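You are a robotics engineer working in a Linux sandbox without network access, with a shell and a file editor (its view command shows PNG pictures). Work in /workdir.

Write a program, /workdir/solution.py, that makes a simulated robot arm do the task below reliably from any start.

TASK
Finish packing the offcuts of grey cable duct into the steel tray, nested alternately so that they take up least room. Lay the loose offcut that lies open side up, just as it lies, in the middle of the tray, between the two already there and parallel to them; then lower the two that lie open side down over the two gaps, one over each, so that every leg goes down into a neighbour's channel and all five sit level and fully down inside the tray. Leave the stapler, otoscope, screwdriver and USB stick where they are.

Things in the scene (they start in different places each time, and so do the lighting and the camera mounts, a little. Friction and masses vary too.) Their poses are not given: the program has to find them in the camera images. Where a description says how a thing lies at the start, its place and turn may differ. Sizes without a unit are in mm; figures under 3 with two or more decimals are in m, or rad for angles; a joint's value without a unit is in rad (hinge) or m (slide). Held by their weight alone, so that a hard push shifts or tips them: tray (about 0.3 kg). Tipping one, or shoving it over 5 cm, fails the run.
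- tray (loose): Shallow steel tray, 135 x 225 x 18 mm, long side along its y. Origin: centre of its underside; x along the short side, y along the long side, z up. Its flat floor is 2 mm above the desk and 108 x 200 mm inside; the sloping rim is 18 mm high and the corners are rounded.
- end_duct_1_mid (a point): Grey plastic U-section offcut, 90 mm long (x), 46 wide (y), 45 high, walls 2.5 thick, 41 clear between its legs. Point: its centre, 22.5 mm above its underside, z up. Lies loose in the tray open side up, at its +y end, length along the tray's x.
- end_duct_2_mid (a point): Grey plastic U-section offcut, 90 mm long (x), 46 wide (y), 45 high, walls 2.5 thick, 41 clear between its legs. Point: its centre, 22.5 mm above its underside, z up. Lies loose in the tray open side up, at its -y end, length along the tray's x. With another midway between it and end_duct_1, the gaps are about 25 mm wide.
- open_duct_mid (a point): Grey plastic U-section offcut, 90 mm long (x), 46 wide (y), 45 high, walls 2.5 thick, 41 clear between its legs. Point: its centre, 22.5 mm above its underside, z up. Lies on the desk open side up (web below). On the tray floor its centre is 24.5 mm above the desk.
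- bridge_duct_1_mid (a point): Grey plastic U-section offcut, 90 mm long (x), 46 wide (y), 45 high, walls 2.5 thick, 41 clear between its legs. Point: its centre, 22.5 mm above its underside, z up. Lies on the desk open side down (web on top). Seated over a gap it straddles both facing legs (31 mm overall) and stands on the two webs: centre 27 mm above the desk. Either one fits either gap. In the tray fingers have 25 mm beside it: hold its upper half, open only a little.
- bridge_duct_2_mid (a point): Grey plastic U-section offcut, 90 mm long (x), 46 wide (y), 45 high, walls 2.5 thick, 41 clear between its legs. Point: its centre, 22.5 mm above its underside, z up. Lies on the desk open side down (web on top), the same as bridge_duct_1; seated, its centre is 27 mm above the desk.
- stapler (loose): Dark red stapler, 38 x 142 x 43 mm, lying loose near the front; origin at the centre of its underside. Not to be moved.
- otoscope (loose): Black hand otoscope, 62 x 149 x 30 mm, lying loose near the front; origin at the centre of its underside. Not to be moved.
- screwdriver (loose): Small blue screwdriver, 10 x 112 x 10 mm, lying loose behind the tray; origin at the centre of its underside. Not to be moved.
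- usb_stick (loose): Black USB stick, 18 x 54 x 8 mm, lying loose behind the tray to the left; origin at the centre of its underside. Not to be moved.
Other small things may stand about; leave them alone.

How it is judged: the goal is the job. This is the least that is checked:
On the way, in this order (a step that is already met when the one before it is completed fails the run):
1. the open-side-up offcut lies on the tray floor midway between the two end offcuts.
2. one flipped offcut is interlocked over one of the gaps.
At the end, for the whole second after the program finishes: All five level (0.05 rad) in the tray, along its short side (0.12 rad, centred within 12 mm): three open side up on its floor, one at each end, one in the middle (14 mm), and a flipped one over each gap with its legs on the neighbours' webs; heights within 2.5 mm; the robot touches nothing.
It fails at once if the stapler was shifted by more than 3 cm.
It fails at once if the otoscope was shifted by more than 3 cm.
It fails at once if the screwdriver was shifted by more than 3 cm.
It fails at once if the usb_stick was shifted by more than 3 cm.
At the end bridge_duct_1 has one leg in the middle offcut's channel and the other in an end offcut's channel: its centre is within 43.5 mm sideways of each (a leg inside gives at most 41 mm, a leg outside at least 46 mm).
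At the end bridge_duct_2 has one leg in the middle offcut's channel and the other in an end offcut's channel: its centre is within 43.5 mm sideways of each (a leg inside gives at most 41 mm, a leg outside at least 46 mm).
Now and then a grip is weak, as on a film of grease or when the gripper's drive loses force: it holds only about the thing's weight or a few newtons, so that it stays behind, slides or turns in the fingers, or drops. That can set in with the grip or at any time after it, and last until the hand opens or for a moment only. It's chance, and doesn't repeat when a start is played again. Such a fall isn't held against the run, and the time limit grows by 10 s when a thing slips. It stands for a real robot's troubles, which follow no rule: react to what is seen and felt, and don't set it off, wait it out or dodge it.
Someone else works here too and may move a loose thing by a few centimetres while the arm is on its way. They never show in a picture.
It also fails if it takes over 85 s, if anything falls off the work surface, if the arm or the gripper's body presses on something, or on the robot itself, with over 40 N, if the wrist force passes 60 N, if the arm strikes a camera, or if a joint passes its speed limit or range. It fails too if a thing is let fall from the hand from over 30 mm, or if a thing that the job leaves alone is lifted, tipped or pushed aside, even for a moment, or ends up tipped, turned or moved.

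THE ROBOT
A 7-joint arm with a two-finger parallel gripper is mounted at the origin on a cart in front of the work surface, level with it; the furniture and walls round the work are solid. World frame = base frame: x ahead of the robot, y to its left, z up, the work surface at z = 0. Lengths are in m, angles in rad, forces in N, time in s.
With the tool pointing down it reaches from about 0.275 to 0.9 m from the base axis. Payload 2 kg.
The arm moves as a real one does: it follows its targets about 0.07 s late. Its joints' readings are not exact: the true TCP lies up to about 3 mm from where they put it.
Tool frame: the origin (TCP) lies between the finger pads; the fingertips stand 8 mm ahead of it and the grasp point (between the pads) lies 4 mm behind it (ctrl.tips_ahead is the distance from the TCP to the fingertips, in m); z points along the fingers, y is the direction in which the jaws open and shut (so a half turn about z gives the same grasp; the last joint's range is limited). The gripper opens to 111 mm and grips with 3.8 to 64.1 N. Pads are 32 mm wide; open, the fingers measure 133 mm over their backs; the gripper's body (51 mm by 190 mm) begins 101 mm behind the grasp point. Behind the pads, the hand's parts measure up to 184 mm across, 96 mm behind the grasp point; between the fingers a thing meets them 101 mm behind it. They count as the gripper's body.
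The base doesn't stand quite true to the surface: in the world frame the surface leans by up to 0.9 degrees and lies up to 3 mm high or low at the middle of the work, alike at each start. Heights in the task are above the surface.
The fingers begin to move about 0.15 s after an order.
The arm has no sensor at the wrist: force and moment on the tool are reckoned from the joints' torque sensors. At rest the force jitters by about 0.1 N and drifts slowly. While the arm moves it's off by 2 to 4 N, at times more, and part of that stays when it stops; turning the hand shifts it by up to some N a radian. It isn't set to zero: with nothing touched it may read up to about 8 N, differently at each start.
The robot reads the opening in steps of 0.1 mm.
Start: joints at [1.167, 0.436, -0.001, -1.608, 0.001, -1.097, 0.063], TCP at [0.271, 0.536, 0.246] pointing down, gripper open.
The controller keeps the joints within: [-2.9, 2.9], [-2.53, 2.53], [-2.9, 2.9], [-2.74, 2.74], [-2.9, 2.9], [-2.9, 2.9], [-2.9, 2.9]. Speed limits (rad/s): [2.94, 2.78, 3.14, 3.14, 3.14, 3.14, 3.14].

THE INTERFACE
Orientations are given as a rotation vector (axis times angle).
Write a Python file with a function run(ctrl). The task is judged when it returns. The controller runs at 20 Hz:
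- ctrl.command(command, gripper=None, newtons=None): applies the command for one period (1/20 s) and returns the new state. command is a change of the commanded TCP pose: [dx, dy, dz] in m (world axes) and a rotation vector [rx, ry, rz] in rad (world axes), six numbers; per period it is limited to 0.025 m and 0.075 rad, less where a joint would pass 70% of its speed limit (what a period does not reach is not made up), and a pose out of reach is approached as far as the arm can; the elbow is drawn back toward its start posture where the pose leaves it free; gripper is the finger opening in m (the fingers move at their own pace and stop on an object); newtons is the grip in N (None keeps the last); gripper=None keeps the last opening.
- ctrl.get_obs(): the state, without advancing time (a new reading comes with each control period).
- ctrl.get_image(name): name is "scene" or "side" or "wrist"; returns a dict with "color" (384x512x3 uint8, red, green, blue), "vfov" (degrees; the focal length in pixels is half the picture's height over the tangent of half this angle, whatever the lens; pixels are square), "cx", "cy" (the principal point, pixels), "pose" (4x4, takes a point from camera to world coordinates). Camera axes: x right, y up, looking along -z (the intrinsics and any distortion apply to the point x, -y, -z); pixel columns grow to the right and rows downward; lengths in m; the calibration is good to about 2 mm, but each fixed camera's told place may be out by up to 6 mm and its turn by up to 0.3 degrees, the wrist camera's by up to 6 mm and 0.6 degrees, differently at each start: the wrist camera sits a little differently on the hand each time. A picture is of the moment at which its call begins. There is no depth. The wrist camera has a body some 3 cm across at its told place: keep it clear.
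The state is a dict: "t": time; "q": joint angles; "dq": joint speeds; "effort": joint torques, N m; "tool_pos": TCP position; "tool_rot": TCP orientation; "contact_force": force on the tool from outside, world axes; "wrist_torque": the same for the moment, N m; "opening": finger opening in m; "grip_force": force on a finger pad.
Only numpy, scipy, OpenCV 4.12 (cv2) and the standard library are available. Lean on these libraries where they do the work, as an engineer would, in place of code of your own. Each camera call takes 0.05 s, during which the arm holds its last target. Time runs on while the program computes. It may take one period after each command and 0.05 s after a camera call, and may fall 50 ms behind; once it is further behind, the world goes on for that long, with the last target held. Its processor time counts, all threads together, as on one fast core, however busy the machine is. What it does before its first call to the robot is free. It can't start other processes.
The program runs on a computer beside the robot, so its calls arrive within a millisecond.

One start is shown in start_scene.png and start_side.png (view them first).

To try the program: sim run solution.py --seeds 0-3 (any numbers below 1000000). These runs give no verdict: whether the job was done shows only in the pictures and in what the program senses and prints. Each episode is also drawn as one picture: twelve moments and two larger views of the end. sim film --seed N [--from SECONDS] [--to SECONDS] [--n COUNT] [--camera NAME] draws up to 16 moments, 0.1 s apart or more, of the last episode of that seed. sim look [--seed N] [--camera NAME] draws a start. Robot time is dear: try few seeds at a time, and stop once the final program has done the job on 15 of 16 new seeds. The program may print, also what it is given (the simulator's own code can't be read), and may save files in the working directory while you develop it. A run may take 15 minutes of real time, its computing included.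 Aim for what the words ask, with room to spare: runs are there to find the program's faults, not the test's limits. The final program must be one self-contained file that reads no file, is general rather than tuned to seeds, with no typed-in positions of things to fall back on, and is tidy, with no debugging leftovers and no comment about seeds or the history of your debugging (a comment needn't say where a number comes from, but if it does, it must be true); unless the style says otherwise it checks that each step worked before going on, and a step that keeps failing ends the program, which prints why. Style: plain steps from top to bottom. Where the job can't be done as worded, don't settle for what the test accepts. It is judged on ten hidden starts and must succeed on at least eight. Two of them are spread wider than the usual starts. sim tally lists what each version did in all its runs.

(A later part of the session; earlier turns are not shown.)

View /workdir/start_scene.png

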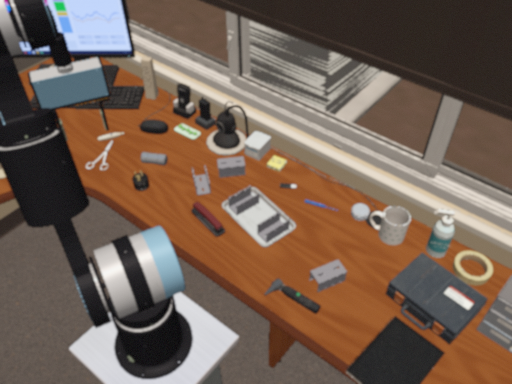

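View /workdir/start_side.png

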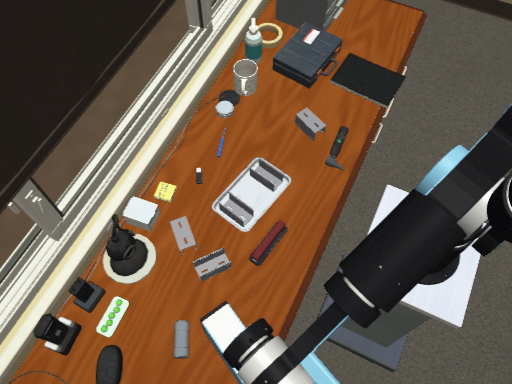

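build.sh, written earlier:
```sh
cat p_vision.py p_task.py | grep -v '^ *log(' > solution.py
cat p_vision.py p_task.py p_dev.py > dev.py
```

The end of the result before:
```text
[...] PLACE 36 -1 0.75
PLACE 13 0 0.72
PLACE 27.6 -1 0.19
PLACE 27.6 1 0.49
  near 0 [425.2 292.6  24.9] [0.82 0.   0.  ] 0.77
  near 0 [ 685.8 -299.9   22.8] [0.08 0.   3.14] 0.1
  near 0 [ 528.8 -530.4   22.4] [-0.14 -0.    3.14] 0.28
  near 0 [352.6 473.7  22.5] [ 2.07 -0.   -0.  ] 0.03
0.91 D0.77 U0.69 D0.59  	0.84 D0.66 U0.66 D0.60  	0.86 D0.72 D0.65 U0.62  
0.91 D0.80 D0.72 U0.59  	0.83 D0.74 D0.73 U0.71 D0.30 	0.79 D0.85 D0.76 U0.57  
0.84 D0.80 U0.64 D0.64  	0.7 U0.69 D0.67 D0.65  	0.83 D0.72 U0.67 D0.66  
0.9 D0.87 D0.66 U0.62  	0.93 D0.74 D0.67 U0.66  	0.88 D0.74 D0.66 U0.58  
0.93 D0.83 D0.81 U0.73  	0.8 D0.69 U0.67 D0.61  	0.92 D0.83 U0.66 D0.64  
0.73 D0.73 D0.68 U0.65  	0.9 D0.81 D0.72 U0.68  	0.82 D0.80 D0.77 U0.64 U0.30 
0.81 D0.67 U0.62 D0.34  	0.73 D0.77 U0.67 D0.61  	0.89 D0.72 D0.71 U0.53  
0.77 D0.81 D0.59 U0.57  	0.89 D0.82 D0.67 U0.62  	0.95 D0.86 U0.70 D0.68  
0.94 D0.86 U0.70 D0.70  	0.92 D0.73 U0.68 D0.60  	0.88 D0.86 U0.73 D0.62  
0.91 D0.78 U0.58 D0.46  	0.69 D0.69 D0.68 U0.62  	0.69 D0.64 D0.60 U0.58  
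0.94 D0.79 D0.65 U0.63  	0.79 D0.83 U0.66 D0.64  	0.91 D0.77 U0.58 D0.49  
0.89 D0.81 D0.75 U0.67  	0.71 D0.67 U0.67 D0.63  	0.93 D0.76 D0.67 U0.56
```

```bash
cd /workdir && sh build.sh && awk 'length>110' solution.py; grep -n 'log(' solution.py; python3 -m py_compile solution.py && wc -l solution.py && cat solution.py | head -520
```

```bash
cd /workdir && sed -n '521,1100p' solution.py; cat ends.py
```

```text
1003 solution.py
"""Pack three loose cable-duct offcuts into the tray, nested alternately.

1. Calibrate the wrist camera on the fingers.
2. Spot the tray and the loose offcuts with a fixed camera.
3. For the open offcut, then for each flipped one: measure it with the wrist camera,
   pick it, aim it between its neighbours, lower it until it rests, and look whether
   it is seated. One that slips is found again, set right if need be, and tried anew.
4. Check that all five are in their places.

Things are located by fitting their edges to the pictures. Poses are 4x4 matrices;
an offcut's x axis runs along it and its z axis points out of its open side.
"""
import itertools

import cv2
import numpy as np
from scipy.spatial import KDTree
from scipy.spatial.transform import Rotation

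cv2.setNumThreads(1)

LENGTH, WIDTH, HEIGHT, WALL = 0.090, 0.046, 0.045, 0.0025
FLOOR = 0.002                # tray floor above the desk
END_Y = 0.071                # end offcuts from the middle of the tray
TIPS = 0.008                 # fingertips ahead of the TCP
PERIOD = 0.05                # s
GRIP = 15.0                  # N
CLEARANCE = 0.012            # how much wider than the offcut the fingers open
HOVER = 0.066                # height above its place from which an offcut is aimed
GRASP_HEIGHT = 0.007         # TCP above the offcut's centre
CARRY_Z = 0.099              # TCP height at which a held offcut clears the others
CARRY_SPEED = 0.28           # m/s at the fastest
EDGE_BINS = 10               # edge directions told apart in a search
FAINTEST = 2.0               # grey levels per pixel that count as an edge
GOOD_FIT = 0.55              # share of a thing's edges that must be found

# How far a fit may stray from its start: x, y, z, then turns about them.
ON_DESK = np.array([0.02, 0.02, 0.002, 0.003, 0.003, 0.3])
SAME_LEVEL = np.array([0.02, 0.02, 0.0002, 0.0005, 0.0005, 0.3])
FREE = np.array([0.02, 0.02, 0.02, 0.3, 0.3, 0.3])
IN_JAWS = np.array([0.005, 0.002, 0.0005, 0.001, 0.001, 0.005])
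MOUNT = np.array([0.01, 0.01, 0.01, 0.005, 0.005, 0.01])


# ---------------------------------------------------------------- geometry

def pose(x=0.0, y=0.0, z=0.0, yaw=0.0, pitch=0.0, roll=0.0):
    T = np.eye(4)
    T[:3, :3] = Rotation.from_euler("ZYX", [yaw, pitch, roll]).as_matrix()
    T[:3, 3] = x, y, z
    return T


FLIP = pose(roll=np.pi)
inv = np.linalg.inv


def apply(T, points):
    return points @ T[:3, :3].T + T[:3, 3]


def shifted(T, by):
    moved = T.copy()
    moved[:3, 3] += by
    return moved


def distance(A, B):
    return np.linalg.norm(A[:3, 3] - B[:3, 3])


def yaw_of(T):
    return np.arctan2(T[1, 0], T[0, 0])


def open_up(duct):
    return duct[2, 2] > 0


def facing(T, yaw):
    """T or its half turn about its own z, whichever has its x nearer to yaw."""
    return T if np.cos(yaw_of(T) - yaw) >= 0 else T @ pose(yaw=np.pi)


def ticks(reach, step):
    n = round(reach / step)
    return np.arange(-n, n + 1) * step


def grid(reach, step, heights=(0.0,)):
    return np.array(list(itertools.product(ticks(reach, step), ticks(reach, step), heights)))


# ------------------------------------------------------------------ models

class Model:
    """Points along a thing's edges, and the boxes with which it hides others."""

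    def __init__(self, lines, boxes=(), spacing=0.006):
        points, tangents = [], []
        for a, b in np.array(lines, float):
            length = np.linalg.norm(b - a)
            n = max(1, round(length / spacing))
            points += [a + (b - a) * (i + 0.5) / n for i in range(n)]
            tangents += [(b - a) / length] * n
        self.points, self.tangents = np.array(points), np.array(tangents)
        self.boxes = np.array(boxes, float).reshape(-1, 2, 3)


def ring(corners):
    return list(zip(corners, corners[1:] + corners[:1]))


def duct_model(spacing):
    """The outer and inner edges of the U section, and the two slots in its web."""
    x, y, z = LENGTH / 2, WIDTH / 2, HEIGHT / 2
    slot = ((0.016, -0.0027), (0.034, -0.0027), (0.034, 0.0027), (0.016, 0.0027))
    lines = []
    for s, (side, web) in itertools.product((-1, 1), ((y, -z), (y - WALL, WALL - z))):
        lines += [((-x, s * side, h), (x, s * side, h)) for h in (web, z)]
        lines += [((s * x, b, web), (s * x, b, z)) for b in (-side, side)]
        lines += [((s * x, -side, web), (s * x, side, web))]
        lines += ring([(s * a, b, web) for a, b in slot])
    boxes = [((-x, -y, -z), (x, y, WALL - z)), ((-x, -y, -z), (x, WALL - y, z)),
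             ((-x, y - WALL, -z), (x, y, z))]
    return Model(lines, boxes, spacing)


def duct_faces():
    """Points on both faces of an offcut's web and legs, and the normals there."""
    points, normals = [], []
    for x, t, inset in itertools.product(ticks(0.04, 0.04), ticks(0.015, 0.006), (0, WALL)):
        points += [(x, t, inset - HEIGHT / 2), (x, WIDTH / 2 - inset, t), (x, inset - WIDTH / 2, t)]
        normals += [(0, 0, 1), (0, 1, 0), (0, 1, 0)]
    return np.array(points), np.array(normals)


def tray_model():
    """The outline of the rim, as it shows against the desk."""
    x, y, z, r = 0.0682, 0.1134, 0.018, 0.020
    return Model(ring([(sx * (x - r) + r * np.cos(a), sy * (y - r) + r * np.sin(a), z)
                       for k, (sx, sy) in enumerate(((1, 1), (-1, 1), (-1, -1), (1, -1)))
                       for a in np.linspace(k, k + 1, 5) * np.pi / 2]))


def finger_model(opening):
    """The finger and pad edges that face the wrist camera, in the tool frame."""
    h = opening / 2
    lines = []
    for s in (-1, 1):
        lines += [((0.0155, s * (h + 0.004), TIPS), (0.0155, s * (h + 0.0083), TIPS)),
                  ((0.0155, s * (h + 0.0093), TIPS), (0.0155, s * (h + 0.0111), -0.07)),
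                  ((0.014, s * (h + 0.003), -0.052), (-0.002, s * (h + 0.003), -0.052)),
                  ((0.015, s * (h + 0.0007), -0.052), (0.015, s * (h + 0.0023), -0.052))]
    return Model(lines, spacing=0.0015)


def hand_boxes(opening):
    """The fingers, their slides and the gripper's body, in the tool frame."""
    h = opening / 2
    return np.array([((-0.017, h - 0.001, -0.1), (0.017, h + 0.012, TIPS)),
                     ((-0.017, -h - 0.012, -0.1), (0.017, 0.001 - h, TIPS)),
                     ((-0.03, -0.1, -0.11), (0.017, 0.1, -0.083)),
                     ((-0.03, -0.1, -0.2), (0.027, 0.1, -0.105))])


DUCT, FINE_DUCT, TRAY = duct_model(0.006), duct_model(0.001), tray_model()
FACE_POINTS, FACE_NORMALS = duct_faces()


# ------------------------------------------------------------------ vision

class Edges:
    """A picture's gradients, and its distance to the nearest edge of each direction."""

    def __init__(self, picture, ignored):
        smooth = cv2.GaussianBlur(picture.astype(np.float32), (0, 0), 0.6)
        self.gx, self.gy = (np.atleast_3d(cv2.Sobel(smooth, -1, d, 1 - d, scale=1 / 8)) for d in (1, 0))
        self.gx[ignored] = self.gy[ignored] = 0
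        self.map = cv2.Canny((8 * self.gx).astype(np.int16), (8 * self.gy).astype(np.int16),
                             28, 50, L2gradient=True)
        rows, cols = np.nonzero(self.map)
        gx, gy = self.gx[rows, cols], self.gy[rows, cols]
        normal = 0.5 * np.arctan2(2 * (gx * gy).sum(1), (gx * gx - gy * gy).sum(1))
        self.gap = np.empty((EDGE_BINS, *self.map.shape), np.float32)
        for k in range(EDGE_BINS):
            alike = np.abs(np.cos(normal - k * np.pi / EDGE_BINS)) > np.cos(0.3)
            blank = np.ones_like(self.map)
            blank[rows[alike], cols[alike]] = 0
            self.gap[k] = cv2.distanceTransform(blank, cv2.DIST_L2, 3)

    def nearest(self, pixels, normals, reach):
        """Offsets along the normals to the likeliest edge, and whether there is one."""
        steps = ticks(reach + 0.5, 0.25)
        line = (pixels[:, None] + steps[:, None] * normals[:, None]).astype(np.float32)
        gx, gy = (np.atleast_3d(cv2.remap(g, line, None, cv2.INTER_CUBIC)) for g in (self.gx, self.gy))
        nx, ny = normals.T[:, :, None, None].astype(np.float32)
        across, along = (np.sqrt(np.einsum("ijk,ijk->ij", g, g))
                         for g in (gx * nx + gy * ny, gx * ny - gy * nx))
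        mid = across[:, 1:-1]
        peak = (mid >= across[:, :-2]) & (mid > across[:, 2:])
        peak &= (mid > FAINTEST) & (mid > 2 * along[:, 1:-1])
        merit = peak * np.sqrt(mid) * np.exp(-2 * (steps[1:-1] / reach) ** 2)
        return steps[1:-1][merit.argmax(1)], peak.any(1)


class View:
    """One picture, its camera, and the (pose, boxes) of what blocks its sight."""

    def __init__(self, image, camera, blockers=()):
        self.rgb = image["color"]
        self.camera, self.eye = camera, camera[:3, 3]
        self.blockers = list(blockers)
        self.size = np.array(self.rgb.shape[1::-1])
        self.focal = self.size[1] / 2 / np.tan(np.radians(image["vfov"]) / 2)
        self.centre = np.array([image["cx"], image["cy"]])
        red, green, blue = cv2.split(self.rgb.astype(np.float32))
        self.wood = red - blue > 0.4 * red + 8
        self.warmth = np.maximum(red - blue, 0.3 * np.median((red - blue)[self.wood]))
        self.brightness = red / np.median(red[self.wood])
        self.grey = ~self.wood & (self.brightness > 0.15) & (1.7 * green < red + blue + 10)
        self.ignored = np.zeros_like(self.wood)
        self.cache = {}

    def edges(self, model):
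        """The tray is matched against the wood's colour only, which hides its inner edges."""
        is_tray = model is TRAY
        if is_tray not in self.cache:
            self.cache[is_tray] = Edges(self.warmth if is_tray else self.rgb, self.ignored)
        return self.cache[is_tray]

    def drawn(self, ducts):
        """Pixels along the edges of the ducts that are in sight."""
        return np.vstack([self.project(apply(D, self.outline(FINE_DUCT, D, ducts)[0])) for D in ducts])

    def ignore(self, ducts):
        """Blank out the edges of offcuts that are already known."""
        u, v = np.round(self.drawn(ducts)).astype(int).T
        mask = np.zeros(self.wood.shape, np.uint8)
        mask[v, u] = 1
        self.ignored = cv2.dilate(mask, np.ones((5, 5), np.uint8)) > 0
        self.cache = {}

    def project(self, points):
        c = (points - self.eye) @ self.camera[:3, :3]
        return self.centre + self.focal * c[..., :2] * (-1, 1) / c[..., 2:]

    def pixels_when_shifted(self, points, shifts):
        """Columns and rows of the points under each shift: project, but quick and rounded."""
        points, shifts = ((p @ self.camera[:3, :3]).T.astype(np.float32) for p in (points - self.eye, shifts))
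        x, y, z = shifts[:, :, None] + points[:, None]
        (cx, cy), (width, height), focal = self.centre.tolist(), self.size.tolist(), float(self.focal)
        return (np.clip(cx + 0.5 - focal * x / z, 0, width - 1).astype(int),
                np.clip(cy + 0.5 + focal * y / z, 0, height - 1).astype(int))

    def pixels_per_metre(self, point):
        return self.focal / np.linalg.norm(point - self.eye, axis=-1)

    def at_height(self, pixels, z):
        flat = (np.array(pixels) - self.centre) / self.focal * (1, -1)
        rays = flat @ self.camera[:3, :2].T - self.camera[:3, 2]
        return self.eye + rays * (z - self.eye[2]) / rays[..., 2:]

    def hidden(self, points, T, boxes, side=1):
        """Whether one of the boxes is in line with each point: before it, or behind for side -1."""
        start = T[:3, :3].T @ (points - T[:3, 3]).T
        ray = T[:3, :3].T @ (self.eye - points).T * side + 1e-9
        low, high = (boxes[:, 0, :, None] + 1e-4 - start) / ray, (boxes[:, 1, :, None] - 1e-4 - start) / ray
        near, far = np.minimum(low, high).max(1), np.maximum(low, high).min(1)
        return ((near < far) & (far > 0) & (near < 1)).any(0)

    def in_sight(self, points, ducts):
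        pixels = self.project(points)
        seen = (pixels > 4).all(1) & (pixels < self.size - 5).all(1)
        for T, boxes in self.blockers + [(D, DUCT.boxes) for D in ducts]:
            seen &= ~self.hidden(points, T, boxes)
        return seen

    def outline(self, model, T, ducts):
        """The model's points in sight, their edge normals and weights, and their share."""
        points = apply(T, model.points)
        pixels = self.project(points)
        along = self.project(points + 1e-3 * model.tangents @ T[:3, :3].T) - pixels
        length = np.linalg.norm(along, axis=1)
        weights = length / (1e-3 * self.pixels_per_metre(points))
        front = ~self.hidden(points, T, model.boxes) & (weights > 0.2)
        seen = front & self.in_sight(points, ducts)
        normals = along[seen, ::-1] * (1, -1) / length[seen, None]
        return model.points[seen], normals, weights[seen], seen.sum() / front.sum()

    def silhouette(self, model, T):
        mask = np.zeros(self.wood.shape, np.uint8)
        pixels = np.round(self.project(apply(T, model.points))).astype(np.int32)
        return cv2.fillConvexPoly(mask, cv2.convexHull(pixels), 1)


def shortlist(view, model, starts, shifts, ducts=(), keep=3, blur=0.005):
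    """Chamfer matching: slide each start pose over the shifts and keep the best poses."""
    ranked = []
    for T in starts:
        points, normals, weights, share = view.outline(model, T, ducts)
        if len(points) < 15:
            continue
        points, normals, weights = points[::2], normals[::2], weights[::2]
        bins = np.round(np.arctan2(normals[:, 1], normals[:, 0]) * EDGE_BINS / np.pi).astype(int)
        u, v = view.pixels_when_shifted(apply(T, points), shifts)
        gap = view.edges(model).gap[bins % EDGE_BINS, v, u]
        limit = float(blur * view.pixels_per_metre(T[:3, 3]))
        match = np.maximum(limit - gap, 0) @ weights / (limit * weights.sum()) * min(1, share / 0.3)
        ranked.append((match.max(), shifted(T, shifts[match.argmax()])))
    return [T for _, T in sorted(ranked, key=lambda r: -r[0])[:keep]]


def edge_offsets(view, model, T, ducts, reach):
    """Per point in sight: pixels to its edge, whether it has one, its weight, and its Jacobian."""
    points, normals, weights, share = view.outline(model, T, ducts)
    if len(points) < 15:
        return None
    world = apply(T, points)
    pixels = view.project(world)
    offsets, found = view.edges(model).nearest(pixels, normals, reach)
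    for D in ducts:     # against another offcut an edge often does not show
        weights[~found & view.hidden(world, D, DUCT.boxes, side=-1)] *= 0.3
    probes = view.project(world + 1e-5 * np.eye(3)[:, None]) - pixels
    push = (probes * normals).sum(2).T / 1e-5
    return offsets, found, weights, np.hstack([push, np.cross(world - T[:3, 3], push)]), [share]


def refine(views, model, T, slack, ducts=()):
    """Pull the model onto the pictures' edges; return its pose and the share matched."""
    T, strayed = T.copy(), np.zeros(6)
    for reach in (5, 3, 2, 2):
        measured = [m for view in views if (m := edge_offsets(view, model, T, ducts, reach))]
        if not measured:
            return T, 0.0
        offsets, found, weights, jacobian, share = map(np.concatenate, zip(*measured))
        miss = offsets
        for _ in range(4):
            weighted = jacobian.T * (found * weights / (1 + (miss / (0.3 * reach)) ** 2))
            step = np.linalg.solve(weighted @ jacobian + np.diag(slack ** -2),
                                   weighted @ offsets - strayed / slack ** 2)
            miss = offsets - jacobian @ step
        strayed += step
        T[:3, 3] += step[:3]
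        T[:3, :3] = cv2.Rodrigues(step[3:])[0] @ T[:3, :3]
    matched = np.average(found * np.exp(-(miss / 1.5) ** 2), weights=weights)
    return T, matched * min(1, share.mean() / 0.3)


def fit(view, model, starts, shifts, slack, ducts=(), keep=3, blur=0.005):
    """The best (pose, share matched) near the starts; ducts may hide part of the model."""
    fits = [refine([view], model, T, slack, ducts)
            for T in shortlist(view, model, starts, shifts, ducts, keep, blur)]
    return max(fits, key=lambda f: f[1], default=(starts[0], 0.0))


def turns(T, reach, step):
    """T turned about the vertical through its centre, up to reach either way."""
    spins = Rotation.from_euler("z", ticks(reach, step)).as_matrix()
    poses = np.repeat(T[None], len(spins), 0)
    poses[:, :3, :3] = spins @ T[:3, :3]
    return list(poses)


def lying_flat(x, y, rolls):
    """Start poses for an offcut on the desk, at any yaw, rolled about its length by each of rolls."""
    return [T for roll in rolls for T in turns(pose(x, y, HEIGHT / 2, roll=roll), 1.5, 0.19)]


def grey_patches(view, radius, z, skip=None):
    """Centres of grey patches on the desk within reach, largest first."""
    grey = view.grey.astype(np.uint8)
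    if skip is not None:
        grey[skip > 0] = 0
    depth = cv2.distanceTransform(grey, cv2.DIST_L2, 3)
    while True:
        _, size, _, pixel = cv2.minMaxLoc(depth)
        point = view.at_height(pixel, z)
        scale = view.pixels_per_metre(point)
        if size < 0.6 * radius * scale:
            return
        cv2.circle(depth, pixel, round(max(2 * radius * scale, size)), 0, -1)
        around = cv2.circle(np.zeros_like(grey), pixel, round(3.5 * radius * scale), 1, 2)
        if view.wood[around > 0].mean() > 0.45 and point[0] > 0 and 0.25 < np.hypot(*point[:2]) < 0.85:
            yield point


def stands_out(view, model, T):
    """How far the model's silhouette is a grey patch with wood all round, 0 to 1."""
    inside = view.silhouette(model, T)
    near, far = (cv2.dilate(inside, np.ones((n, n), np.uint8)) for n in (3, 7))
    if not inside.any():
        return 0.0
    return view.grey[inside > 0].mean() * view.wood[far > near].mean()


def explained(view, T, ducts):
    """The share of the edges inside an offcut's silhouette that it or the ducts account for."""
    inside = cv2.erode(view.silhouette(DUCT, T), np.ones((3, 3), np.uint8))
    rows, cols = np.nonzero(inside & view.edges(DUCT).map)
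    pixels = np.c_[cols, rows]
    for S, boxes in view.blockers:
        pixels = pixels[~view.hidden(view.at_height(pixels, T[2, 3]), S, boxes)]
    drawn = view.drawn([T] + [D for D in ducts if distance(D, T) < LENGTH])
    if len(pixels) == 0 or len(drawn) == 0:
        return 0.0
    gap = KDTree(drawn).query(pixels)[0]
    return (np.sum(gap < 2.5) + 100) / (len(gap) + 100)


def shaded_right(view, T, ducts):
    """The share of an offcut's faces that look as they should: grey, light on top, dark upright."""
    points, normals = apply(T, FACE_POINTS), FACE_NORMALS @ T[:3, :3].T
    rays = view.eye - points
    face_on = np.abs((rays * normals).sum(1)) / np.linalg.norm(rays, axis=1)
    seen = view.in_sight(points, [T, *ducts]) & (face_on > 0.2)
    if not seen.any():
        return 0.0
    u, v = np.round(view.project(points[seen])).astype(int).T
    level, light = np.abs(normals[seen, 2]), view.brightness[v, u]
    wrong = view.wood[v, u] | (level > 0.9) & (light < 0.6) | (level < 0.2) & (light > 0.75)
    return 1 - np.average(wrong, weights=face_on[seen])


def best_duct(views, starts, slack, ducts):
    """Refine each start; return the pose and score of the offcut that the views bear out best."""
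    best = (None, 0.0)
    for T in starts:
        T, score = refine(views, DUCT, T, slack, ducts)
        lowest = apply(T, DUCT.points)[:, 2].min()
        apart = all(distance(T, D) > (0.015 if open_up(D) else 0.03) for D in ducts)
        if score > best[1] and -0.012 < lowest < 0.06 and apart:
            score *= np.mean([explained(view, T, ducts) * shaded_right(view, T, ducts) for view in views])
            best = max(best, (T, score), key=lambda f: f[1])
    return best


def spot_tray(view):
    """The likeliest tray as (pose, score)."""
    best = (None, 0.0)
    for x, y, _ in grey_patches(view, 0.045, 0.01):
        T, score = fit(view, TRAY, turns(pose(x, y), 1.5, 0.1), grid(0.06, 0.01), SAME_LEVEL,
                       keep=2, blur=0.012)
        best = max(best, (facing(T, 0), score * stands_out(view, TRAY, T)), key=lambda f: f[1])
    return best


def spot_ducts(views, tray):
    """Likely offcuts on the desk as (pose, score), likeliest first."""
    found = []
    for view in views:
        for x, y, _ in grey_patches(view, 0.02, HEIGHT / 2, view.silhouette(TRAY, tray)):
            T, score = fit(view, DUCT, lying_flat(x, y, (0, np.pi)), grid(0.024, 0.004), SAME_LEVEL,
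                           keep=4, blur=0.006)
            found.append((T, score * stands_out(view, DUCT, T)))
    found.sort(key=lambda f: -f[1])
    return [(T, score) for i, (T, score) in enumerate(found)
            if score > 0.3 and all(distance(T, S) > WIDTH for S, _ in found[:i])]


# --------------------------------------------------------------------- arm

class Setback(Exception):
    """A step did not work; it may be tried again."""


class Failure(Exception):
    """The job cannot go on."""


class Arm:
    """Motion, fingers and wrist camera. While something is held, every step watches for its loss."""

    def __init__(self, ctrl):
        self.ctrl, self.state = ctrl, ctrl.get_obs()
        self.target = self.tool
        self.opening = self.state["opening"]
        self.held_width = 0.0
        self.mount = None

    @property
    def tool(self):
        T = pose(*self.state["tool_pos"])
        T[:3, :3] = Rotation.from_rotvec(self.state["tool_rot"]).as_matrix()
        return T

    def say(self, message):
        print(f"{self.ctrl.get_obs()['t']:.1f} s: {message}")

    def step(self, goal):
        turn = Rotation.from_matrix(goal[:3, :3] @ self.target[:3, :3].T).as_rotvec()
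        command = np.r_[goal[:3, 3] - self.target[:3, 3], turn]
        self.state = self.ctrl.command(command, gripper=self.opening, newtons=GRIP)
        self.target = goal
        if self.state["opening"] < self.held_width - 0.005:
            self.held_width = 0.0
            raise Setback("the offcut slipped out of the fingers")

    def wait(self, seconds):
        for _ in range(round(seconds / PERIOD)):
            self.step(self.target)

    def settle(self):
        """Come to rest; if a speed limit has kept the arm short of its target, make that up."""
        for _ in range(3):
            self.wait(0.25)
            off = inv(self.target) @ self.tool
            if np.linalg.norm(off[:3, 3]) < 0.008 and Rotation.from_matrix(off[:3, :3]).magnitude() < 0.02:
                return
            self.wait(0.4)
            goal, self.target = self.target, self.tool
            self.move(goal, speed=0.1)
        raise Failure("the arm cannot reach its target")

    def move(self, goal, speed=0.4, limit=np.inf):
        """Glide to goal; back off if the force changes by more than limit."""
        a, b = (np.r_[T[:3, 3], Rotation.from_matrix((T @ FLIP)[:3, :3]).as_euler("ZYX")]
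                for T in (self.target, goal))
        way, turn = np.linalg.norm((b - a)[:3]), np.linalg.norm((b - a)[3:])
        seconds = max(1.9 * way / speed, 1.9 * turn / 1.4, 2.6 * np.sqrt(way), 0.2)
```

```text
        unloaded = self.state["contact_force"]
        for s in np.linspace(0, 1, int(seconds / PERIOD) + 2)[1:]:
            self.step(pose(*(a + (b - a) * s ** 3 * (10 - 15 * s + 6 * s * s))) @ FLIP)
            if np.linalg.norm(self.state["contact_force"] - unloaded) > limit:
                self.step(self.tool @ pose(z=-0.002))
                raise Setback("the fingers ran into something")

    def lower(self, bottom):
        """Go straight down, creeping near the height bottom; return whether something is met."""
        forces = [self.state["contact_force"][2]]
        while self.target[2, 3] > bottom - 0.006:
            left = self.target[2, 3] - bottom
            speed = min(0.015 * len(forces), np.clip(4 * (left - 0.005), 0.010, 0.045))
            self.step(shifted(self.target, (0, 0, -speed * PERIOD)))
            forces.append(self.state["contact_force"][2])
            if forces[-1] - np.median(forces[-12:]) > 3:
                self.step(shifted(self.target, (0, 0, self.tool[2, 3] - self.target[2, 3])))
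                return True
        return False

    def rise(self, z):
        self.move(shifted(self.target, (0, 0, max(0, z - self.target[2, 3]))))

    def set_fingers(self, opening):
        self.opening = opening
        self.wait(0.25)
        for _ in range(40):
            before = self.state["opening"]
            self.wait(PERIOD)
            if abs(self.state["opening"] - before) < 0.0002:
                return

    def grip(self, width):
        self.set_fingers(width - 0.016)
        if abs(self.state["opening"] - width) > 0.003:
            raise Setback("the fingers did not close on the offcut")
        self.held_width = width

    def let_go(self):
        """Open only a little and draw the fingers back."""
        opening = max(self.opening, self.held_width + CLEARANCE, WIDTH + CLEARANCE)
        self.held_width = 0.0
        self.set_fingers(opening)
        self.move(self.target @ pose(z=-0.035))
        self.opening = WIDTH + CLEARANCE

    def calibrate(self):
        """Find where the wrist camera really sits from how it sees the fingers."""
        image = self.ctrl.get_image("wrist")
        told = inv(self.tool) @ image["pose"]
        hand, score = fit(View(image, told), finger_model(self.state["opening"]), [np.eye(4)],
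                          grid(0.008, 0.001, ticks(0.006, 0.002)), MOUNT, blur=0.003)
        if score < GOOD_FIT:
            raise Failure("the wrist camera does not see the fingers")
        self.mount = inv(hand) @ told

    def look(self):
        """Settle and take a wrist picture; return it and the tool pose at that moment."""
        self.settle()
        tool, opening = self.tool, self.state["opening"]
        return View(self.ctrl.get_image("wrist"), tool @ self.mount, [(tool, hand_boxes(opening))]), tool

    def look_at(self, T, height):
        """Take a picture from above T, with T clear of the fingers."""
        self.move(pose(*T[:3, 3], yaw_of(T)) @ pose(-0.045, 0, height) @ FLIP)
        return self.look()[0]


# -------------------------------------------------------------------- tray

class Tray:
    """The tray and the offcuts in it, by their place: -2 and 2 ends, 0 middle, -1 and 1 gaps."""

    def __init__(self, T):
        self.pose = T
        self.ducts = {end: self.seat(end) for end in (-2, 2)}

    def follow(self, view, others=()):
        """Find the tray again, with other offcuts in the way; return whether it is seen."""
        T, score = fit(view, TRAY, turns(self.pose, 0.3, 0.06), grid(0.05, 0.006), ON_DESK,
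                       [*self.ducts.values(), *others], blur=0.008)
        if score < GOOD_FIT:
            return False
        self.ducts = {place: T @ inv(self.pose) @ D for place, D in self.ducts.items()}
        self.pose = T
        return True

    def measure(self, view, others=(), shoved=False):
        """Bring the offcuts' poses up to date and return their scores by place.

        If they may have been shoved, uncovered ones that are not seen well are sought further off.
        """
        scores = {}
        for place, D in self.ducts.items():
            rest = [S for other, S in self.ducts.items() if other != place] + list(others)
            T, score = fit(view, DUCT, turns(D, 0.08, 0.04), grid(0.01, 0.002), SAME_LEVEL, rest)
            if shoved and score < 0.7 and self.is_uncovered(place):
                starts = shortlist(view, DUCT, turns(D, 0.3, 0.05), grid(0.042, 0.003), rest)
                far, far_score = best_duct([view], starts, SAME_LEVEL, rest)
                if far_score > max(score, 0.45) and all(distance(far, S) > 0.04 for S in rest):
                    T, score = far, max(far_score, GOOD_FIT)
            if score >= GOOD_FIT:
                self.ducts[place] = T
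            scores[place] = score
        return scores

    def is_near(self, T, margin=0.04):
        x, y = np.abs((inv(self.pose) @ T)[:2, 3])
        return x < 0.068 + margin and y < 0.113 + margin

    def seat(self, place):
        """Where the offcut for a place belongs: at an end, or midway between its neighbours."""
        if abs(place) == 2:
            return self.pose @ pose(0, END_Y * place / 2, FLOOR + HEIGHT / 2)
        step = 2 if place == 0 else 1
        sides = [inv(self.pose) @ self.ducts[side] for side in (place - step, place + step)]
        y, yaw = np.mean([(S[1, 3] - S[0, 3] * np.tan(yaw_of(S)), yaw_of(S)) for S in sides], axis=0)
        if place == 0:
            return self.pose @ pose(0, y, FLOOR + HEIGHT / 2, yaw)
        return self.pose @ pose(0, y, FLOOR + WALL + HEIGHT / 2, yaw) @ FLIP

    def add(self, duct, place):
        """Note the offcut as packed, level at the height of its place."""
        seat = self.seat(place)
        off = inv(seat) @ facing(duct, yaw_of(self.pose))
        self.ducts[place] = seat @ pose(*off[:2, 3], yaw=yaw_of(off))

    def is_down(self, duct, place, along, across, yaw):
        """Whether the offcut is level at the height of the place, and within these limits of it."""
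        off = inv(self.seat(place)) @ facing(duct, yaw_of(self.pose))
        return (np.all(np.abs(off[:3, 3]) < (along, across, 0.008))
                and abs(yaw_of(off)) < yaw and off[2, 2] > np.cos(0.1))

    def is_seated(self, duct, place):
        return self.is_down(duct, place, 0.009, *((0.003, 0.05) if place == 0 else (0.0065, 0.08)))

    def is_uncovered(self, place):
        """Whether the place is on the floor, with no flipped offcut hooked over it."""
        return place % 2 == 0 and place - 1 not in self.ducts and place + 1 not in self.ducts

    def astray(self):
        """The places, ends first, whose offcuts are uncovered and not where they belong."""
        return [place for place, D in self.ducts.items()
                if self.is_uncovered(place) and not self.is_seated(D, place)]


# ------------------------------------------------------------------- steps

def handy(duct):
    """The offcut's pose with its x pointing away from the robot, which suits the wrist's range."""
    return facing(duct, np.arctan2(duct[1, 3], duct[0, 3]) / 2)


def grasp_pose(duct):
    """The tool pose with the fingers on the upper half of the offcut's legs."""
    return (duct @ FLIP if open_up(duct) else duct) @ pose(z=-GRASP_HEIGHT)


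def fixed_view(ctrl, camera):
    image = ctrl.get_image(camera)
    return View(image, image["pose"])


def survey(ctrl):
    """The tray, and the likely loose offcuts with their scores, as a fixed camera sees them."""
    for camera in ("side", "scene"):
        view = fixed_view(ctrl, camera)
        T, score = spot_tray(view)
        if score > 0.45:
            return Tray(T), spot_ducts([view], T)
    raise Failure("the tray cannot be seen")


def duct_near(view, guess, ducts):
    """The offcut that lies within a few centimetres of the guess, either way up, or None."""
    starts = [T for side in (guess, guess @ FLIP)
              for T in shortlist(view, DUCT, turns(side, 0.6, 0.1), grid(0.048, 0.004), ducts)]
    T, score = best_duct([view], starts, ON_DESK, ducts)
    return facing(T, yaw_of(guess)) if score > 0.45 else None


def best_in_place(views, tray, places):
    """The best (pose, score) of an offcut that is down in or about one of the places."""
    starts = [T for place in places
              for T in shortlist(views[0], DUCT, turns(tray.seat(place), 0.1, 0.05), grid(0.012, 0.002))]
    return best_duct(views, starts, SAME_LEVEL, list(tray.ducts.values()))


def fallen_duct(views, tray, places, guess, loose):
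    """The offcut that has come down near the guess, or None; not a packed or still loose one."""
    view, known = views[0], list(tray.ducts.values())
    for each in views:
        each.ignore(known)
    patches = list(grey_patches(view, 0.02, HEIGHT / 2, view.silhouette(TRAY, tray.pose)))
    patches += list(apply(tray.pose, np.outer((-END_Y, 0, END_Y), (0, 1, 0))))
    patches = [pose(*point) for point in patches]

    def search(starts, shifts, keep):
        starts = [T for T in shortlist(view, DUCT, starts, shifts, keep=keep, blur=0.006)
                  if all(distance(T, D) > 0.04 for D, _ in loose)]
        return best_duct(views, starts, FREE, known)

    fits = [best_in_place(views, tray, places)]
    fits += [search(lying_flat(*P[:2, 3], np.arange(4) * np.pi / 2), grid(0.036, 0.006), 6)
             for P in patches if distance(P, guess) < 0.25]
    T, score = max(fits, key=lambda f: f[1])
    if score < 0.6:
        slants = [pose(0, 0, 0.03, yaw_of(guess) + yaw, pitch, roll) for yaw in ticks(0.8, 0.2)
                  for pitch in ticks(0.3, 0.3) for roll in np.arange(16) * np.pi / 8]
        fits += [search([shifted(S, (*P[:2, 3], 0)) for S in slants], grid(0.048, 0.006, (0, 0.03)), 20)
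                 for P in patches if distance(P, guess) < 0.13]
        T, score = max(fits, key=lambda f: f[1])
    if T is None:
        return None
    nearby = [T @ pose(pitch=pitch, roll=roll) for pitch in ticks(0.15, 0.15) for roll in ticks(0.2, 0.2)]
    fits.append(search(nearby, grid(0.006, 0.002, ticks(0.01, 0.005)), 9))
    T, score = max(fits, key=lambda f: f[1])
    return handy(T) if score > 0.35 else None


def next_loose(arm, tray, loose, up):
    """Visit the likely offcuts until one proves to lie the wanted way up; take it off the list."""
    visited = []

    def promise(candidate):
        T, score = candidate
        return score - 0.25 * (open_up(T) != up) - 0.3 * sum(distance(T, V) < 0.03 for V in visited)

    for _ in range(5):
        if max(map(promise, loose), default=0) < 0.45:
            loose[:] = spot_ducts([fixed_view(arm.ctrl, camera) for camera in ("side", "scene")], tray.pose)
        if not loose:
            break
        loose.sort(key=promise)
        guess = handy(loose[-1][0])
        duct = duct_near(arm.look_at(guess, 0.11), guess, list(tray.ducts.values()))
        if duct is not None and open_up(duct) == up:
            loose.pop()
            return duct
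        visited.append(guess)
    raise Failure(f"no loose offcut is found lying open side {'up' if up else 'down'}")


def has_room(tray, grasp, width):
    """Whether the fingers clear the offcuts in the tray, and the wrist the window and the base."""
    wrist = apply(grasp, np.array([0, 0, -0.42]))
    if grasp[2, 2] > -0.98 and (wrist[0] > 0.72 or np.hypot(*wrist[:2]) < 0.3):
        return False
    y = width / 2 + np.arange(-0.001, CLEARANCE / 2 + 0.011, 0.002)
    z = TIPS - np.arange(5) * 0.008
    fingers = np.array(list(itertools.product(ticks(0.018, 0.002), np.r_[-y, y], z)))
    for D in tray.ducts.values():
        points = apply(inv(D) @ grasp, fingers)[:, None]
        if ((points > DUCT.boxes[:, 0]) & (points < DUCT.boxes[:, 1])).all(2).any():
            return False
    return True


def easy_to_pick(tray, duct, up):
    """Whether the offcut lies the right way up, nearly level, with room for a finger each side."""
    return (open_up(duct) == up and abs(duct[2, 1]) < 0.15 and abs(duct[2, 0]) < 0.4
            and has_room(tray, grasp_pose(duct), WIDTH))


def held_pose(view, tool, hold):
    """Where the held offcut is now, if it has at most slid along the pads; otherwise None."""
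    T, score = refine([view], DUCT, tool @ hold, IN_JAWS)
    slides = np.array([(x, 0, z) for x in ticks(0.014, 0.002) for z in np.arange(1, 8) * 0.003])
    slid, slid_score = fit(view, DUCT, [tool @ hold], slides @ tool[:3, :3].T, IN_JAWS)
    if slid_score > max(score + 0.15, GOOD_FIT):
        return slid
    return T if score > 0.45 else None


def put_back(arm, spot):
    """Lower the held offcut onto the spot, a pose in which it lay before."""
    arm.rise(CARRY_Z)
    grasp = grasp_pose(spot)
    arm.move(shifted(grasp, (0, 0, arm.target[2, 3] - grasp[2, 3])), speed=CARRY_SPEED)
    arm.lower(grasp[2, 3])


def pick(arm, tray, duct):
    """Grasp the offcut where it is now and lift it; return its pose in the tool frame."""
    for _ in range(4):
        arm.move(grasp_pose(duct) @ pose(z=-0.038))
        seen = duct_near(arm.look()[0], duct, list(tray.ducts.values()))
        if seen is None or open_up(seen) != open_up(duct):
            raise Setback("the offcut is no longer under the hand")
        moved, duct = distance(seen, duct), seen
        if moved < 0.005:
            break
    else:
        raise Setback("the offcut does not keep still")
    arm.move(grasp_pose(duct), speed=0.025 if tray.is_near(duct, margin=0.01) else 0.07, limit=8)
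    arm.grip(WIDTH)
    arm.rise(max(CARRY_Z, arm.target[2, 3] + 0.05))

    hold = inv(grasp_pose(duct)) @ duct
    view, tool = arm.look()
    held = held_pose(view, tool, hold)
    if held is None or distance(held, tool @ hold) > 0.008 or arm.state["grip_force"] < GRIP / 2:
        put_back(arm, duct)
        raise Setback("the grip is poor, so the offcut is put back")
    return hold


def put(arm, tray, place, gripped):
    """Carry the held offcut over its place and lower it; return whether it came to rest there."""
    hold, catches = gripped.copy(), 0
    for _ in range(5):
        arm.move(shifted(tray.seat(place), (0, 0, HOVER)) @ inv(hold), speed=CARRY_SPEED)
        view, tool = arm.look()
        held = held_pose(view, tool, gripped)
        if held is not None:
            hold[:3, 3] = (inv(tool) @ held)[:3, 3]
        if not tray.follow(view, [tool @ hold]):
            tray.follow(arm.look_at(tray.pose, 0.16), [arm.tool @ hold])
            continue
        tray.measure(view, [tool @ hold], shoved=catches > 0)
        seated = tray.seat(place) @ inv(hold)
        if distance(shifted(seated, (0, 0, HOVER)), tool) > 0.012:
            continue
        arm.move(shifted(seated, (0, 0, HEIGHT + 0.009)))
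        if not arm.lower(seated[2, 3]):
            arm.say("no firm contact was felt at the bottom")
        if arm.tool[2, 3] < seated[2, 3] + 0.025:
            return True
        arm.say("the offcut caught on the way down")
        catches += 1
        if catches == 2:
            break
    return False


def grasp_by_ends(tray, duct, up):
    """A grasp on the ends of an awkwardly lying offcut, and the hand's lean for laying it down.

    Leaning one way to take it and the other way to lay it down rolls it up to a quarter turn.
    Where the hand has no room to lean it goes straight down, and only levels the offcut.
    """
    upright = handy(pose(*duct[:3, 3], yaw_of(duct) - np.pi / 2, roll=np.arcsin(duct[2, 0]))) @ FLIP
    top = upright[:3, :3].T @ duct[:3, 2] * (1 if up else -1)
    roll = np.arctan2(top[0], -top[2])
    levelling = (roll + np.pi / 4) % (np.pi / 2) - np.pi / 4
    rolls = [roll] if abs(roll) < 1.9 else [levelling + s * np.sign(roll) * np.pi / 2 for s in (1, -1)]
    for take, lay in [(-r / 2, r / 2) for r in rolls if abs(r) < 1.9] + [(0, levelling)]:
        grasp = upright @ pose(pitch=take)
        ends = apply(inv(grasp) @ duct, FINE_DUCT.points[np.abs(FINE_DUCT.points[:, 0]) > LENGTH / 2 - 1e-6])
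        depth = ends[:, 2].min() + 0.008
        gripped = ends[ends[:, 2] < depth + TIPS, 0]
        contact = {x: np.sum(np.abs(gripped - x) < 0.013) - 100 * abs(x) for x in ticks(0.03, 0.003)}
        for x in sorted(contact, key=contact.get, reverse=True):
            if contact[x] > 50 and has_room(tray, grasp @ pose(x, 0, depth), LENGTH):
                return grasp @ pose(x, 0, depth), lay
    raise Failure("there is no room to grip the fallen offcut")


def set_right(arm, tray, duct, up, spot):
    """Take an awkwardly lying offcut and lay it on the free spot of desk, nearer to upright."""
    if abs(duct[2, 0]) > 0.7:
        raise Failure("the fallen offcut stands on its end")
    grasp, lean = grasp_by_ends(tray, duct, up)
    hold = inv(grasp) @ duct
    arm.opening = LENGTH + CLEARANCE
    arm.move(grasp @ pose(z=-0.03))
    arm.settle()
    arm.move(grasp, speed=0.025, limit=8)
    arm.grip(LENGTH)
    arm.rise(arm.target[2, 3] + HOVER)
    # Turned this way the hand leans along the desk, clear of the window and of the robot.
    laid = pose(yaw=np.copysign(np.pi / 2, yaw_of(grasp))) @ FLIP @ pose(pitch=lean)
    laid = shifted(laid, spot[:3, 3] - (laid @ hold)[:3, 3])
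    arm.move(shifted(laid, (0, 0, HOVER + 0.01)), speed=CARRY_SPEED)
    arm.settle()
    arm.move(shifted(laid, (0, 0, 0.018)), speed=0.1, limit=8)
    arm.lower(laid[2, 3])


def inspect(arm, tray, place=0):
    """Look into the tray and bring its pose up to date.

    A gap is viewed from across the middle, where the dark leg of an offcut over it shows.
    """
    view = arm.look_at(tray.pose @ pose(y=0.01 - 0.02 * place), 0.14)
    if not tray.follow(view):
        raise Failure("the tray cannot be seen")
    return view


def tidy_floor(arm, tray):
    """Slide any open offcut that is off its place back there, with the fingers inside its channel."""
    for _ in range(4):
        if not tray.astray():
            return
        place = tray.astray()[0]
        arm.say("sliding an offcut into its place")
        inside = grasp_pose(tray.ducts[place])
        arm.opening = 0.004
        arm.move(inside @ pose(z=-0.035))
        arm.move(inside, speed=0.04, limit=8)
        arm.set_fingers(0.018)
        arm.move(grasp_pose(tray.seat(place)), speed=0.04, limit=8)
        arm.set_fingers(0.010)
        arm.move(arm.target @ pose(z=-0.035))
        arm.opening = WIDTH + CLEARANCE
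        tray.ducts[place] = tray.seat(place)
        tray.measure(inspect(arm, tray), shoved=True)
    if tray.astray():
        raise Failure("the open offcuts will not stay in their places")


def duct_in_place(arm, tray, places, lowered):
    """The offcut seen down in one of the places, or None; less will do if it was lowered there."""
    view = inspect(arm, tray, places[0])
    T, score = best_in_place([view], tray, places)
    if score < (0.42 if lowered else 0.58):
        tray.measure(view, shoved=True)
        return None
    tray.measure(view, [T], shoved=open_up(T))
    return facing(T, yaw_of(tray.pose))


def find_fallen(arm, tray, places, guess, loose):
    """Look from above and from both sides for the offcut that left the hand at the guess."""
    centre = pose(*guess[:2, 3], HEIGHT / 2, yaw_of(tray.pose))
    for ahead in (0, -0.09, 0.07):
        left, above, right = [arm.look_at(centre @ pose(ahead, y), 0.18) for y in (0.1, 0.01, -0.08)]
        duct = fallen_duct([above, left, right], tray, places, guess, loose)
        if duct is not None:
            return duct
    raise Failure("the offcut cannot be found again")


def pack(arm, tray, loose, up):
    """Bring one loose offcut into the tray: the open one to the middle, a flipped one over a gap."""
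    places = [0] if up else [gap for gap in (-1, 1) if gap not in tray.ducts]
    spot = duct = next_loose(arm, tray, loose, up)
    for _ in range(6):
        if not tray.is_near(duct, margin=0.0):
            tidy_floor(arm, tray)
        places.sort(key=lambda place: distance(tray.seat(place), duct))
        lowered = False
        try:
            if easy_to_pick(tray, duct, up) and not tray.astray():
                hold = pick(arm, tray, duct)
                lowered = put(arm, tray, places[0], hold)
                if not lowered:
                    put_back(arm, spot)
            else:
                set_right(arm, tray, duct, up, spot)
        except Setback as why:
            arm.say(why)
        guess = pose(*arm.tool[:2, 3], HEIGHT / 2, yaw_of(arm.tool))
        arm.let_go()
        duct = duct_in_place(arm, tray, places, lowered) if tray.is_near(guess) else None
        if duct is None:
            duct = find_fallen(arm, tray, places, guess, loose)
        # The open offcut need only stand between the end ones: from there it can be slid.
        for place in places:
            if tray.is_down(duct, place, 0.012, 0.03, 0.3) if up else tray.is_seated(duct, place):
                tray.add(duct, place)
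                tidy_floor(arm, tray)
                return
    raise Failure("the offcut keeps missing its place")


def run(ctrl):
    arm = Arm(ctrl)
    try:
        arm.calibrate()
        tray, loose = survey(ctrl)
        arm.opening = WIDTH + CLEARANCE
        pack(arm, tray, loose, up=True)
        pack(arm, tray, loose, up=False)
        pack(arm, tray, loose, up=False)
        scores = tray.measure(inspect(arm, tray))
        in_view = (-2, -1, 1, 2)    # the middle one is now mostly covered
        if not all(scores[place] > 0.45 and tray.is_seated(tray.ducts[place], place) for place in in_view):
            raise Failure("not every offcut is seen in its place at the end")
        arm.say("all five offcuts are nested in the tray")
    except (Failure, Setback) as why:
        arm.say(f"stopped: {why}")
import sys,re,cv2,numpy as np
t=open(sys.argv[1]).read(); a=[]
for s,f in re.findall(r'seed (\d+) drawn, picture: (\S+)',t):
    im=cv2.imread(f)[675:]; w=im[20:290,70:490].copy(); sd=cv2.resize(im[70:400,750:1080],(270,270)); w=np.hstack([w,sd]); cv2.putText(w,s,(5,22),0,.8,(255,255,255),2); a.append(w)
a+=[a[0]*0]*(len(a)%2)
cv2.imwrite('m.png',np.vstack([np.hstack(a[i:i+2]) for i in range(0,len(a),2)]))
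```

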